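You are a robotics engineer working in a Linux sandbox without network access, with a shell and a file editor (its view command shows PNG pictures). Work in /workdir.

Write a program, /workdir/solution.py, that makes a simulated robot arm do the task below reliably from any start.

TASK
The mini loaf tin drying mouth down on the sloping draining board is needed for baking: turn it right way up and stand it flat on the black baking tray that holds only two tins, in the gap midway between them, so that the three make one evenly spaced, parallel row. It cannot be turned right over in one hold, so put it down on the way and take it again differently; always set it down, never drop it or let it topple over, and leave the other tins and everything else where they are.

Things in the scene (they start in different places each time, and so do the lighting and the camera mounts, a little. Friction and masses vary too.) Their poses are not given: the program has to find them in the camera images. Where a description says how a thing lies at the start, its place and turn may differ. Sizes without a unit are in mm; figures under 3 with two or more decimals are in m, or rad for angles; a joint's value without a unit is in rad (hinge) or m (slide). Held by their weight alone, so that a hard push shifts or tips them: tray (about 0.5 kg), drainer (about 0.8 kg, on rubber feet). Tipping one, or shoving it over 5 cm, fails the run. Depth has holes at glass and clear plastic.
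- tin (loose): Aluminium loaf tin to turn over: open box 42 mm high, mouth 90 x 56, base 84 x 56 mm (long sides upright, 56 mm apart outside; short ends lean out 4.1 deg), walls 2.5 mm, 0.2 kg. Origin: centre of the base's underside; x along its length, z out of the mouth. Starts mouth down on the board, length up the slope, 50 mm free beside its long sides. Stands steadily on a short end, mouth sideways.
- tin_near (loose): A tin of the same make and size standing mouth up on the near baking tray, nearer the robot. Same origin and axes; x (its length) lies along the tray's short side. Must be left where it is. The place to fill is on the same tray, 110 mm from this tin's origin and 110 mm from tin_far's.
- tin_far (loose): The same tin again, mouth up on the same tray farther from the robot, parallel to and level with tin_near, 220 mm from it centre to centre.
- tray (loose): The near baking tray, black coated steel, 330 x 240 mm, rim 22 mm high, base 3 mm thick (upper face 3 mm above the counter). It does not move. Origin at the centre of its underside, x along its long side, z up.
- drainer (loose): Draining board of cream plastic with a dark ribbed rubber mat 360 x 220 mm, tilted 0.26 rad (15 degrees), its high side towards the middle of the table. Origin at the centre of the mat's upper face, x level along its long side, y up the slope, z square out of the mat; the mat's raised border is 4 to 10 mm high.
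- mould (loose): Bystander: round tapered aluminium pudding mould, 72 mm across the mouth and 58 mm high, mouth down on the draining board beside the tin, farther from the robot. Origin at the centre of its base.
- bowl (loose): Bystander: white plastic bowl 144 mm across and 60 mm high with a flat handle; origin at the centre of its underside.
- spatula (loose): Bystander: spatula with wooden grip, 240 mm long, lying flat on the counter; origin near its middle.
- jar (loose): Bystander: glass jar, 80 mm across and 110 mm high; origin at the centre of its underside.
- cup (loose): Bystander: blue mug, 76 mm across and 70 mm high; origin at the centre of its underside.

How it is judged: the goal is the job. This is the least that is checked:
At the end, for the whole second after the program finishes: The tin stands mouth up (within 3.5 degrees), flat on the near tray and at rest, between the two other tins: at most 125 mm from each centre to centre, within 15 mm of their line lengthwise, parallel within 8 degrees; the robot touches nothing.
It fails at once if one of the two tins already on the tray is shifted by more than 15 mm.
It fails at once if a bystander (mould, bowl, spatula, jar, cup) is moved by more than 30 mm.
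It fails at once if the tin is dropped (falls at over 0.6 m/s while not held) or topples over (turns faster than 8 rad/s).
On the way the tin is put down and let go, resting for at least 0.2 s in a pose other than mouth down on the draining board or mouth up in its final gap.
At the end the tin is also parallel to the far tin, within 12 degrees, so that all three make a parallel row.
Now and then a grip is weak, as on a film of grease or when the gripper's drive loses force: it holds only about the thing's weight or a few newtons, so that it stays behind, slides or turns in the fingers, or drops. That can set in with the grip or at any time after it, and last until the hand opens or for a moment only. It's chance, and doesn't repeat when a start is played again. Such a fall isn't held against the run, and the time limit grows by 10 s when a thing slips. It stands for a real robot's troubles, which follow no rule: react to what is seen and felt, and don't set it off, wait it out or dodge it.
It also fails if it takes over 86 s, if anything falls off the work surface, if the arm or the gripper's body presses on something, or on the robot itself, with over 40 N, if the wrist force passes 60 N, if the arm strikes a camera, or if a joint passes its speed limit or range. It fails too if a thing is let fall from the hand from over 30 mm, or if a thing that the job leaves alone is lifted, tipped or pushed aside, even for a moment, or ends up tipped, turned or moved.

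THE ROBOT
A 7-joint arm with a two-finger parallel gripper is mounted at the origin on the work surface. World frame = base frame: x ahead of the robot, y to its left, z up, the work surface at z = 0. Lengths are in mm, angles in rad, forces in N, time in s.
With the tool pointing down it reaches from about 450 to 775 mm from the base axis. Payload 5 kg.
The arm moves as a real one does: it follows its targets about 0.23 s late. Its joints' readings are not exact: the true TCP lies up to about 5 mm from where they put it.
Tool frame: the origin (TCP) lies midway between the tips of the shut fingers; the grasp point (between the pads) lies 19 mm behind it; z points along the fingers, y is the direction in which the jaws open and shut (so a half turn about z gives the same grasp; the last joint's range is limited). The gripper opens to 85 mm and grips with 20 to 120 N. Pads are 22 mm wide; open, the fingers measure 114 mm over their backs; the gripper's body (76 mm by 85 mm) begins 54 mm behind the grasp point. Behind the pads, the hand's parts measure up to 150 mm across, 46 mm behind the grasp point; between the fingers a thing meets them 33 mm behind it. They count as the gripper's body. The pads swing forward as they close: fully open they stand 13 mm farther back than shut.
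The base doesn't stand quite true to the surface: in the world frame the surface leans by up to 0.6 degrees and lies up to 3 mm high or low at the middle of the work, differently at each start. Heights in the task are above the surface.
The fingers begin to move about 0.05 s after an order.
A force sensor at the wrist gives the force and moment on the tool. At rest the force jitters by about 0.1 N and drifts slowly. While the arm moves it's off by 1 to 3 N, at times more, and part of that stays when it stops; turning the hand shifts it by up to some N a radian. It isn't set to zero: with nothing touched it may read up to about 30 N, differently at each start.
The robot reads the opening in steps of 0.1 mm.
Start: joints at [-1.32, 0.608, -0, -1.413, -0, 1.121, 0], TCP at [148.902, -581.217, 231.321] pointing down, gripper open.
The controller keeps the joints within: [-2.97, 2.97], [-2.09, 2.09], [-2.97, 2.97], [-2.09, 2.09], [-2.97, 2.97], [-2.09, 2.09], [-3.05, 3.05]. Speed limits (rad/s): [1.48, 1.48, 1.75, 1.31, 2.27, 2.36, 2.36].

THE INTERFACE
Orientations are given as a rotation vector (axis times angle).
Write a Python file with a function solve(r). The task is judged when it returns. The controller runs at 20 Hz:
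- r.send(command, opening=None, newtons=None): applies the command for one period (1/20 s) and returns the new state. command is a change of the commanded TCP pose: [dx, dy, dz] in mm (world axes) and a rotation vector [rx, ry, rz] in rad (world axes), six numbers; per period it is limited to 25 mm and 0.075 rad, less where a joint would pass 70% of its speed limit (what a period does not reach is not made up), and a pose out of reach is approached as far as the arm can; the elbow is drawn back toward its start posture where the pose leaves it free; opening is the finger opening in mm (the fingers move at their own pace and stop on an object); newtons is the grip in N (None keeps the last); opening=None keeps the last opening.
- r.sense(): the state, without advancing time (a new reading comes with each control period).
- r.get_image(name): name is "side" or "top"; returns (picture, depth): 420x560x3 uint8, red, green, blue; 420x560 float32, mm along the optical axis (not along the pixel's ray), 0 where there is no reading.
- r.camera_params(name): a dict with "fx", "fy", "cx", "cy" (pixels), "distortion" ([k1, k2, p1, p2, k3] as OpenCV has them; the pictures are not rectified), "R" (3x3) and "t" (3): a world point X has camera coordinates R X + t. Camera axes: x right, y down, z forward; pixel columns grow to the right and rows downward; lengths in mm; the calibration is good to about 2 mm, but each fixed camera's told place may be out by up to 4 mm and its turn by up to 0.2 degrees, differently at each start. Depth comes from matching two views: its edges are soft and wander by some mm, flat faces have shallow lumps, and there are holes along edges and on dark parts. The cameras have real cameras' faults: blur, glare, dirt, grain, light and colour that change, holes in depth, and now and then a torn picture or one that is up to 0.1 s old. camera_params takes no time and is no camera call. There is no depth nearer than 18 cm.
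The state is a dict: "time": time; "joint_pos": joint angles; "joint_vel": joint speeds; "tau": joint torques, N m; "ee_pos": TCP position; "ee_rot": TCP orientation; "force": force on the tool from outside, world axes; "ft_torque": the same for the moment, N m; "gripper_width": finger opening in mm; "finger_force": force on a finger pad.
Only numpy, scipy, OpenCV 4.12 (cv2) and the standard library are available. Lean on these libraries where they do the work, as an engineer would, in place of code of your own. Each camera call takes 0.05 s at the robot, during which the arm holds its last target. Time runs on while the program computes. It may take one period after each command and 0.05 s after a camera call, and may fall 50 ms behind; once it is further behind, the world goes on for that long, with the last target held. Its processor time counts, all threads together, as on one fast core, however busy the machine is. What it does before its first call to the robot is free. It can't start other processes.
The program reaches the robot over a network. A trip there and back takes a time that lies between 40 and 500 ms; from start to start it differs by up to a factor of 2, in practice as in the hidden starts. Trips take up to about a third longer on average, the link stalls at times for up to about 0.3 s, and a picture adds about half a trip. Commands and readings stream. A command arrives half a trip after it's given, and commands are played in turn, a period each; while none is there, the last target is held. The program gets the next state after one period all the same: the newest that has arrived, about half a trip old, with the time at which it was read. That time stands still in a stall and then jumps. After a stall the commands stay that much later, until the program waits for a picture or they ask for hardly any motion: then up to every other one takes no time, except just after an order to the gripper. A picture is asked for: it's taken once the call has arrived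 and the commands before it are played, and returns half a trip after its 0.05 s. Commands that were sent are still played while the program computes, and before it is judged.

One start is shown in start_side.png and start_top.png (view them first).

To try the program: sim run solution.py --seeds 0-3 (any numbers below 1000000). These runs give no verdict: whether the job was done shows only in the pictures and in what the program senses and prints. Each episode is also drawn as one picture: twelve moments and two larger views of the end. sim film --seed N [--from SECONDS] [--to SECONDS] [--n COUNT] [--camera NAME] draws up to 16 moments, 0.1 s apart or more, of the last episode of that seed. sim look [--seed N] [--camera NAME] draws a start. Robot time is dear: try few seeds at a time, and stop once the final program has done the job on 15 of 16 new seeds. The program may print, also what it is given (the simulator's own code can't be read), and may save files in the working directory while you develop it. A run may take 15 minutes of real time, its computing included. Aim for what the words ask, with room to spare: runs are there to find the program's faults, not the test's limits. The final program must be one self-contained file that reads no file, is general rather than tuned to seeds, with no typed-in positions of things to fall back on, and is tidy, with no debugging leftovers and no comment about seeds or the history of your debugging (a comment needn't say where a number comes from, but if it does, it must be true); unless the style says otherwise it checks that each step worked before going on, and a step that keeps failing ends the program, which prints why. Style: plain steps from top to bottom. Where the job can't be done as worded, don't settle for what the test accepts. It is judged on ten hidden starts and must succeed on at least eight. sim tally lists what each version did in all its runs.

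View /workdir/start_side.png

View /workdir/start_top.png

```bash
cd /workdir; ls -la; sim --help; sim run --help; sim look --help; sim film --help; python -V; nproc
```

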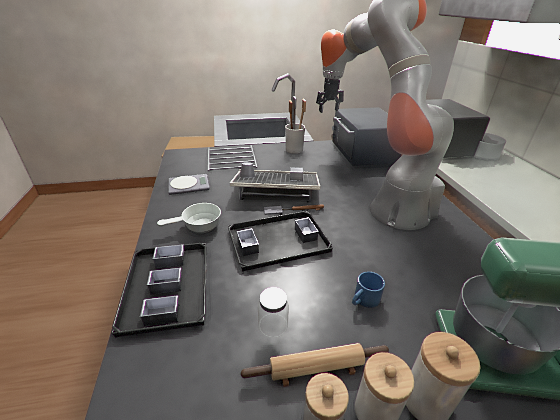

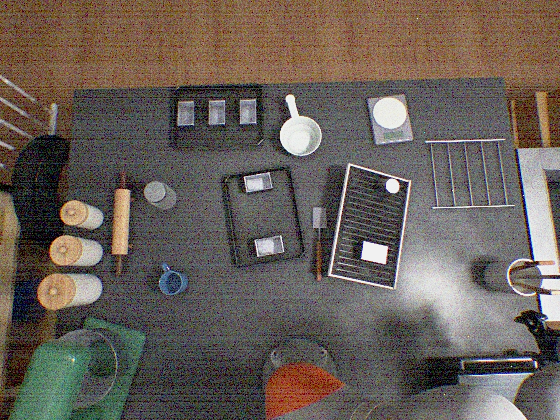

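```text
total 928
drwxr-xr-x  3 agent agent   4096 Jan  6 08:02 .
drwxr-xr-x 23 root  root    4096 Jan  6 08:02 ..
drwxr-xr-x  2 agent agent   4096 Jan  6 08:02 pics
-rw-r--r--  1 agent agent 337665 Jan  1  1970 start_side.png
-rw-r--r--  1 agent agent 597668 Jan  1  1970 start_top.png
usage: sim [-h] {run,look,film,tally} ...

positional arguments:
  {run,look,film,tally}

options:
  -h, --help            show this help message and exit
usage: sim run [-h] [--seeds SEEDS] [--film] program

positional arguments:
  program

options:
  -h, --help     show this help message and exit
  --seeds SEEDS
  --film
usage: sim look [-h] [--seed SEED] [--camera CAMERA]

options:
  -h, --help       show this help message and exit
  --seed SEED
  --camera CAMERA
usage: sim film [-h] [--seed SEED] [--from START] [--to STOP] [--n N]
                [--camera CAMERA]

options:
  -h, --help       show this help message and exit
  --seed SEED
  --from START
  --to STOP
  --n N
  --camera CAMERA
Python 3.13.15
4
```

```bash
cd /workdir; mkdir -p data; cat > cap.py <<'E'
import numpy as np, pickle, time, os, glob
def solve(r):
    d={'state':r.sense()}
    for n in ('top','side'):
        d[n+'_p']=r.camera_params(n)
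        d[n]=[r.get_image(n) for _ in range(5)]
    d['state2']=r.sense()
    k=len(glob.glob('data/cap*.pkl'))
    pickle.dump(d,open('data/cap_%d.pkl'%(int(abs(d['top_p']['t'][0])*1000)),'wb'))
    print(d['state'],d['state2']['time'],d['top_p'],d['side_p'])
E
time sim run cap.py --seeds 0-5; ls data pics
```

```text
seed 0: ran (5.18 s)
  peaks (forces smoothed over 0.04 s; joint_speed as a share of its limit): {'wrist_N': 0.04, 'joint_speed': 0.0}
  printed:
    {'time': 0.0, 'joint_pos': array([-1.32000549e+00,  6.07797211e-01,  1.03475116e-05, -1.41319760e+00,
           -1.36391786e-07,  1.12058435e+00,  1.02006963e-05]), 'joint_vel': array([-0.00090014, -0.00050079, -0.00094624, -0.00038596,  0.00066992,
            0.00070508,  0.00017746]), 'tau': array([-6.40190274e-02, -5.80630188e+01, -4.49035299e-01,  2.40797877e+01,
           -6.40329969e-01, -2.87875571e-02,  4.52681381e-03]), 'ee_pos': array([ 148.90617318, -581.22240636,  231.3236342 ]), 'ee_rot': array([ 2.48182399e+00, -1.92616998e+00,  2.23255790e-05]), 'force': array([ 3.18918733,  5.92719279, -9.91513473]), 'ft_torque': array([ 0.20204865, -0.01378598,  0.05373988]), 'finger_force': 0.0, 'gripper_width': 85.34400000000001} 3.775 {'fx': 360.955, 'fy': 360.955, 'cx': 279.5, 'cy': 209.5, 'distortion': array([-0.,  0.,  0.,  0.,  0.]), 'R': array([[-0.00588365, -0.99997618, -0.00360937],
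           [-0.98534408,  0.00641282, -0.17045799],
           [ 0.17047707,  0.00255356, -0.98535833]]), 't': array([  24.82517207,  527.8692897 , 1153.9159152 ])} {'fx': 320.4075, 'fy': 320.45125, 'cx': 281.24125000000004, 'cy': 205.66750000000002, 'distortion': array([-0.03299,  0.0374 ,  0.00034, -0.00014, -0.01302]), 'R': array([[-0.98678396,  0.16111482,  0.01730396],
           [ 0.07652998,  0.55750706, -0.82663719],
           [-0.14283058, -0.81438805, -0.56246914]]), 't': array([ 508.80342875,   32.08946036, 1293.75673128])}
seed 1: ran (5.28 s)
  peaks (forces smoothed over 0.04 s; joint_speed as a share of its limit): {'wrist_N': 0.03, 'joint_speed': 0.0}
  printed:
    {'time': 0.0, 'joint_pos': array([-1.31999880e+00,  6.07803211e-01,  1.27947838e-06, -1.41320418e+00,
            1.93073691e-06,  1.12060158e+00, -2.66775248e-06]), 'joint_vel': array([-7.77561521e-04, -5.43135712e-05,  1.20588319e-03,  7.74718842e-04,
            6.14236819e-04,  1.64106722e-03,  4.01841558e-04]), 'tau': array([ 4.82835072e-01, -5.81952278e+01, -1.88894954e-01,  2.40291547e+01,
           -6.11355397e-01, -1.59507833e-02,  4.34912116e-03]), 'ee_pos': array([ 148.90338237, -581.21378033,  231.31766373]), 'ee_rot': array([-2.48182827e+00,  1.92615101e+00,  1.78711933e-05]), 'force': array([ 0.82673212, -5.79489228, -2.56064565]), 'ft_torque': array([ 0.01904898, -0.01852722,  0.02101981]), 'finger_force': 0.0, 'gripper_width': 85.34400000000001} 3.8583 {'fx': 360.955, 'fy': 360.955, 'cx': 279.5, 'cy': 209.5, 'distortion': array([-0.,  0.,  0.,  0.,  0.]), 'R': array([[-0.01996269, -0.99979807, -0.00230236],
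           [-0.98511972,  0.02006269, -0.17069453],
           [ 0.17070625, -0.00113943, -0.98532131]]), 't': array([  45.05338635,  526.32515637, 1175.92157137])} {'fx': 320.4075, 'fy': 320.45125, 'cx': 281.24125000000004, 'cy': 205.66750000000002, 'distortion': array([-0.03299,  0.0374 ,  0.00034, -0.00014, -0.01302]), 'R': array([[-0.98204512,  0.18832824, -0.01094824],
           [ 0.11507483,  0.55205368, -0.82582959],
           [-0.14948302, -0.81226179, -0.56381346]]), 't': array([ 502.61872216,    2.68058243, 1316.04690574])}
seed 2: ran (4.58 s)
  peaks (forces smoothed over 0.04 s; joint_speed as a share of its limit): {'wrist_N': 0.03, 'joint_speed': 0.0}
  printed:
    {'time': 0.0, 'joint_pos': array([-1.31998998e+00,  6.07803503e-01,  5.50369972e-06, -1.41319819e+00,
           -5.29906157e-06,  1.12060697e+00,  1.69045177e-06]), 'joint_vel': array([ 5.30997418e-04,  5.14546824e-05,  4.38534903e-04, -1.02530205e-03,
            2.46301327e-04, -6.57084593e-06, -2.66873074e-05]), 'tau': array([-1.93265629e-01, -5.80323615e+01, -5.14318970e-01,  2.40909679e+01,
           -6.44841812e-01, -3.04944718e-02, -7.57159312e-04]), 'ee_pos': array([ 148.90923245, -581.21350652,  231.31964639]), 'ee_rot': array([-2.48184165e+00,  1.92613937e+00,  2.14280943e-05]), 'force': array([-0.24025705, -2.08955264, -8.54730977]), 'ft_torque': array([ 0.03801864, -0.12428201,  0.02714182]), 'finger_force': 0.0, 'gripper_width': 85.34400000000001} 3.1833 {'fx': 360.955, 'fy': 360.955, 'cx': 279.5, 'cy': 209.5, 'distortion': array([-0.,  0.,  0.,  0.,  0.]), 'R': array([[ 0.01469301, -0.99966835,  0.02114964],
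           [-0.98440966, -0.0181701 , -0.17494988],
           [ 0.17527615, -0.01824937, -0.98435016]]), 't': array([  13.30387541,  530.24960027, 1175.24015534])} {'fx': 320.4075, 'fy': 320.45125, 'cx': 281.24125000000004, 'cy': 205.66750000000002, 'distortion': array([-0.03299,  0.0374 ,  0.00034, -0.00014, -0.01302]), 'R': array([[-0.98902118,  0.14772876,  0.00364983],
           [ 0.08249695,  0.57245903, -0.81577258],
           [-0.12260245, -0.80651526, -0.57836128]]), 't': array([ 524.60373926,   24.76057914, 1316.04893953])}
seed 3: ran (5.0 s)
  peaks (forces smoothed over 0.04 s; joint_speed as a share of its limit): {'wrist_N': 0.03, 'joint_speed': 0.0}
  printed:
    {'time': 0.0, 'joint_pos': array([-1.31999646e+00,  6.07802233e-01, -1.12164046e-06, -1.41319897e+00,
            1.07145119e-05,  1.12059815e+00,  3.48252820e-06]), 'joint_vel': array([ 2.08211631e-04,  5.25457243e-04, -8.58808914e-05,  3.77211119e-05,
           -1.40025125e-05,  7.01643415e-04,  1.41111482e-04]), 'tau': array([-5.90368746e-01, -5.82383396e+01, -7.08164458e-01,  2.40022672e+01,
           -6.60405798e-01, -1.14440328e-02,  5.48901229e-03]), 'ee_pos': array([ 148.90662251, -581.2166864 ,  231.32012597]), 'ee_rot': array([-2.48181961e+00,  1.92616337e+00, -3.60766554e-07]), 'force': array([2.84154737, 0.08960522, 0.46270016]), 'ft_torque': array([-0.00643407, -0.04159752,  0.01569984]), 'finger_force': 0.0, 'gripper_width': 85.34400000000001} 3.5833 {'fx': 360.955, 'fy': 360.955, 'cx': 279.5, 'cy': 209.5, 'distortion': array([-0.,  0.,  0.,  0.,  0.]), 'R': array([[ 0.02320853, -0.99967439, -0.01060542],
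           [-0.98776748, -0.02129331, -0.15447331],
           [ 0.15419719,  0.01406079, -0.98794004]]), 't': array([  38.350356  ,  508.32237546, 1182.626494  ])} {'fx': 320.4075, 'fy': 320.45125, 'cx': 281.24125000000004, 'cy': 205.66750000000002, 'distortion': array([-0.03299,  0.0374 ,  0.00034, -0.00014, -0.01302]), 'R': array([[-0.98730008,  0.15885428, -0.00196516],
           [ 0.08760907,  0.53409954, -0.84086998],
           [-0.1325262 , -0.83036317, -0.5412336 ]]), 't': array([ 494.34936664,   41.89788797, 1298.96039046])}
seed 4: ran (6.58 s)
  peaks (forces smoothed over 0.04 s; joint_speed as a share of its limit): {'wrist_N': 0.04, 'joint_speed': 0.0}
  printed:
    {'time': 0.0, 'joint_pos': array([-1.31999731e+00,  6.07803412e-01,  3.57543744e-06, -1.41319369e+00,
            3.17633968e-06,  1.12059779e+00, -1.05621179e-05]), 'joint_vel': array([-3.15880105e-04, -6.25447380e-04, -3.71228542e-04,  2.81009757e-04,
            3.02711588e-04,  4.44465343e-04, -3.10408799e-05]), 'tau': array([ 3.65468582e-01, -5.82668580e+01, -2.52989912e-01,  2.39987850e+01,
           -6.21161452e-01, -6.11900007e-03, -1.88576368e-03]), 'ee_pos': array([ 148.90734101, -581.21903601,  231.32132001]), 'ee_rot': array([-2.48184390e+00,  1.92614181e+00, -1.93810049e-06]), 'force': array([-7.186548  , -0.69297441, -2.12099464]), 'ft_torque': array([-0.02178673,  0.19009241,  0.07403164]), 'finger_force': 0.0, 'gripper_width': 85.34400000000001} 5.1333 {'fx': 360.955, 'fy': 360.955, 'cx': 279.5, 'cy': 209.5, 'distortion': array([-0.,  0.,  0.,  0.,  0.]), 'R': array([[ 0.01307323, -0.99984788, -0.01154582],
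           [-0.98453611, -0.01085399, -0.17484517],
           [ 0.17469325,  0.01365306, -0.98452824]]), 't': array([  34.89696743,  531.23099904, 1180.51086579])} {'fx': 320.4075, 'fy': 320.45125, 'cx': 281.24125000000004, 'cy': 205.66750000000002, 'distortion': array([-0.03299,  0.0374 ,  0.00034, -0.00014, -0.01302]), 'R': array([[-0.9778679 ,  0.20894438,  0.01079866],
           [ 0.10966452,  0.55582208, -0.82403611],
           [-0.17817985, -0.80461423, -0.56643436]]), 't': array([ 482.23242237,   27.92646293, 1321.88480592])}
seed 5: ran (5.31 s)
  peaks (forces smoothed over 0.04 s; joint_speed as a share of its limit): {'wrist_N': 0.04, 'joint_speed': 0.0}
  printed:
    {'time': 0.0, 'joint_pos': array([-1.31999586e+00,  6.07796565e-01,  1.99000927e-06, -1.41320896e+00,
            4.50485370e-06,  1.12058947e+00, -1.26114778e-05]), 'joint_vel': array([-0.00035685, -0.00133657,  0.00027665, -0.00077803,  0.00031271,
           -0.00136249, -0.00042955]), 'tau': array([-1.02871616e-01, -5.79630120e+01, -4.66682951e-01,  2.41140761e+01,
           -6.44795585e-01, -3.71811803e-02,  6.48659954e-03]), 'ee_pos': array([ 148.90670746, -581.21521531,  231.31992764]), 'ee_rot': array([-2.48184524e+00,  1.92613961e+00, -2.08915667e-06]), 'force': array([ 1.27212814, -6.94092504, -1.38761103]), 'ft_torque': array([-0.47005957, -0.03776714, -0.21885769]), 'finger_force': 0.0, 'gripper_width': 85.34400000000001} 3.9 {'fx': 360.955, 'fy': 360.955, 'cx': 279.5, 'cy': 209.5, 'distortion': array([-0.,  0.,  0.,  0.,  0.]), 'R': array([[-0.01471619, -0.99985933,  0.00804642],
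           [-0.98604451,  0.01317729, -0.16595961],
           [ 0.16583023, -0.01037642, -0.98609972]]), 't': array([  31.705851  ,  517.94982276, 1168.21710233])} {'fx': 320.4075, 'fy': 320.45125, 'cx': 281.24125000000004, 'cy': 205.66750000000002, 'distortion': array([-0.03299,  0.0374 ,  0.00034, -0.00014, -0.01302]), 'R': array([[-0.98378998,  0.17818411, -0.02019178],
           [ 0.11632157,  0.54839569, -0.82808904],
           [-0.13647922, -0.81701444, -0.56023284]]), 't': array([ 501.09171337,   26.36110471, 1305.39601747])}
6 run
data:
cap_13303.pkl
cap_24825.pkl
cap_31705.pkl
cap_34896.pkl
cap_38350.pkl
cap_45053.pkl

pics:

real	0m42.404s
user	0m0.045s
sys	0m0.012s
```

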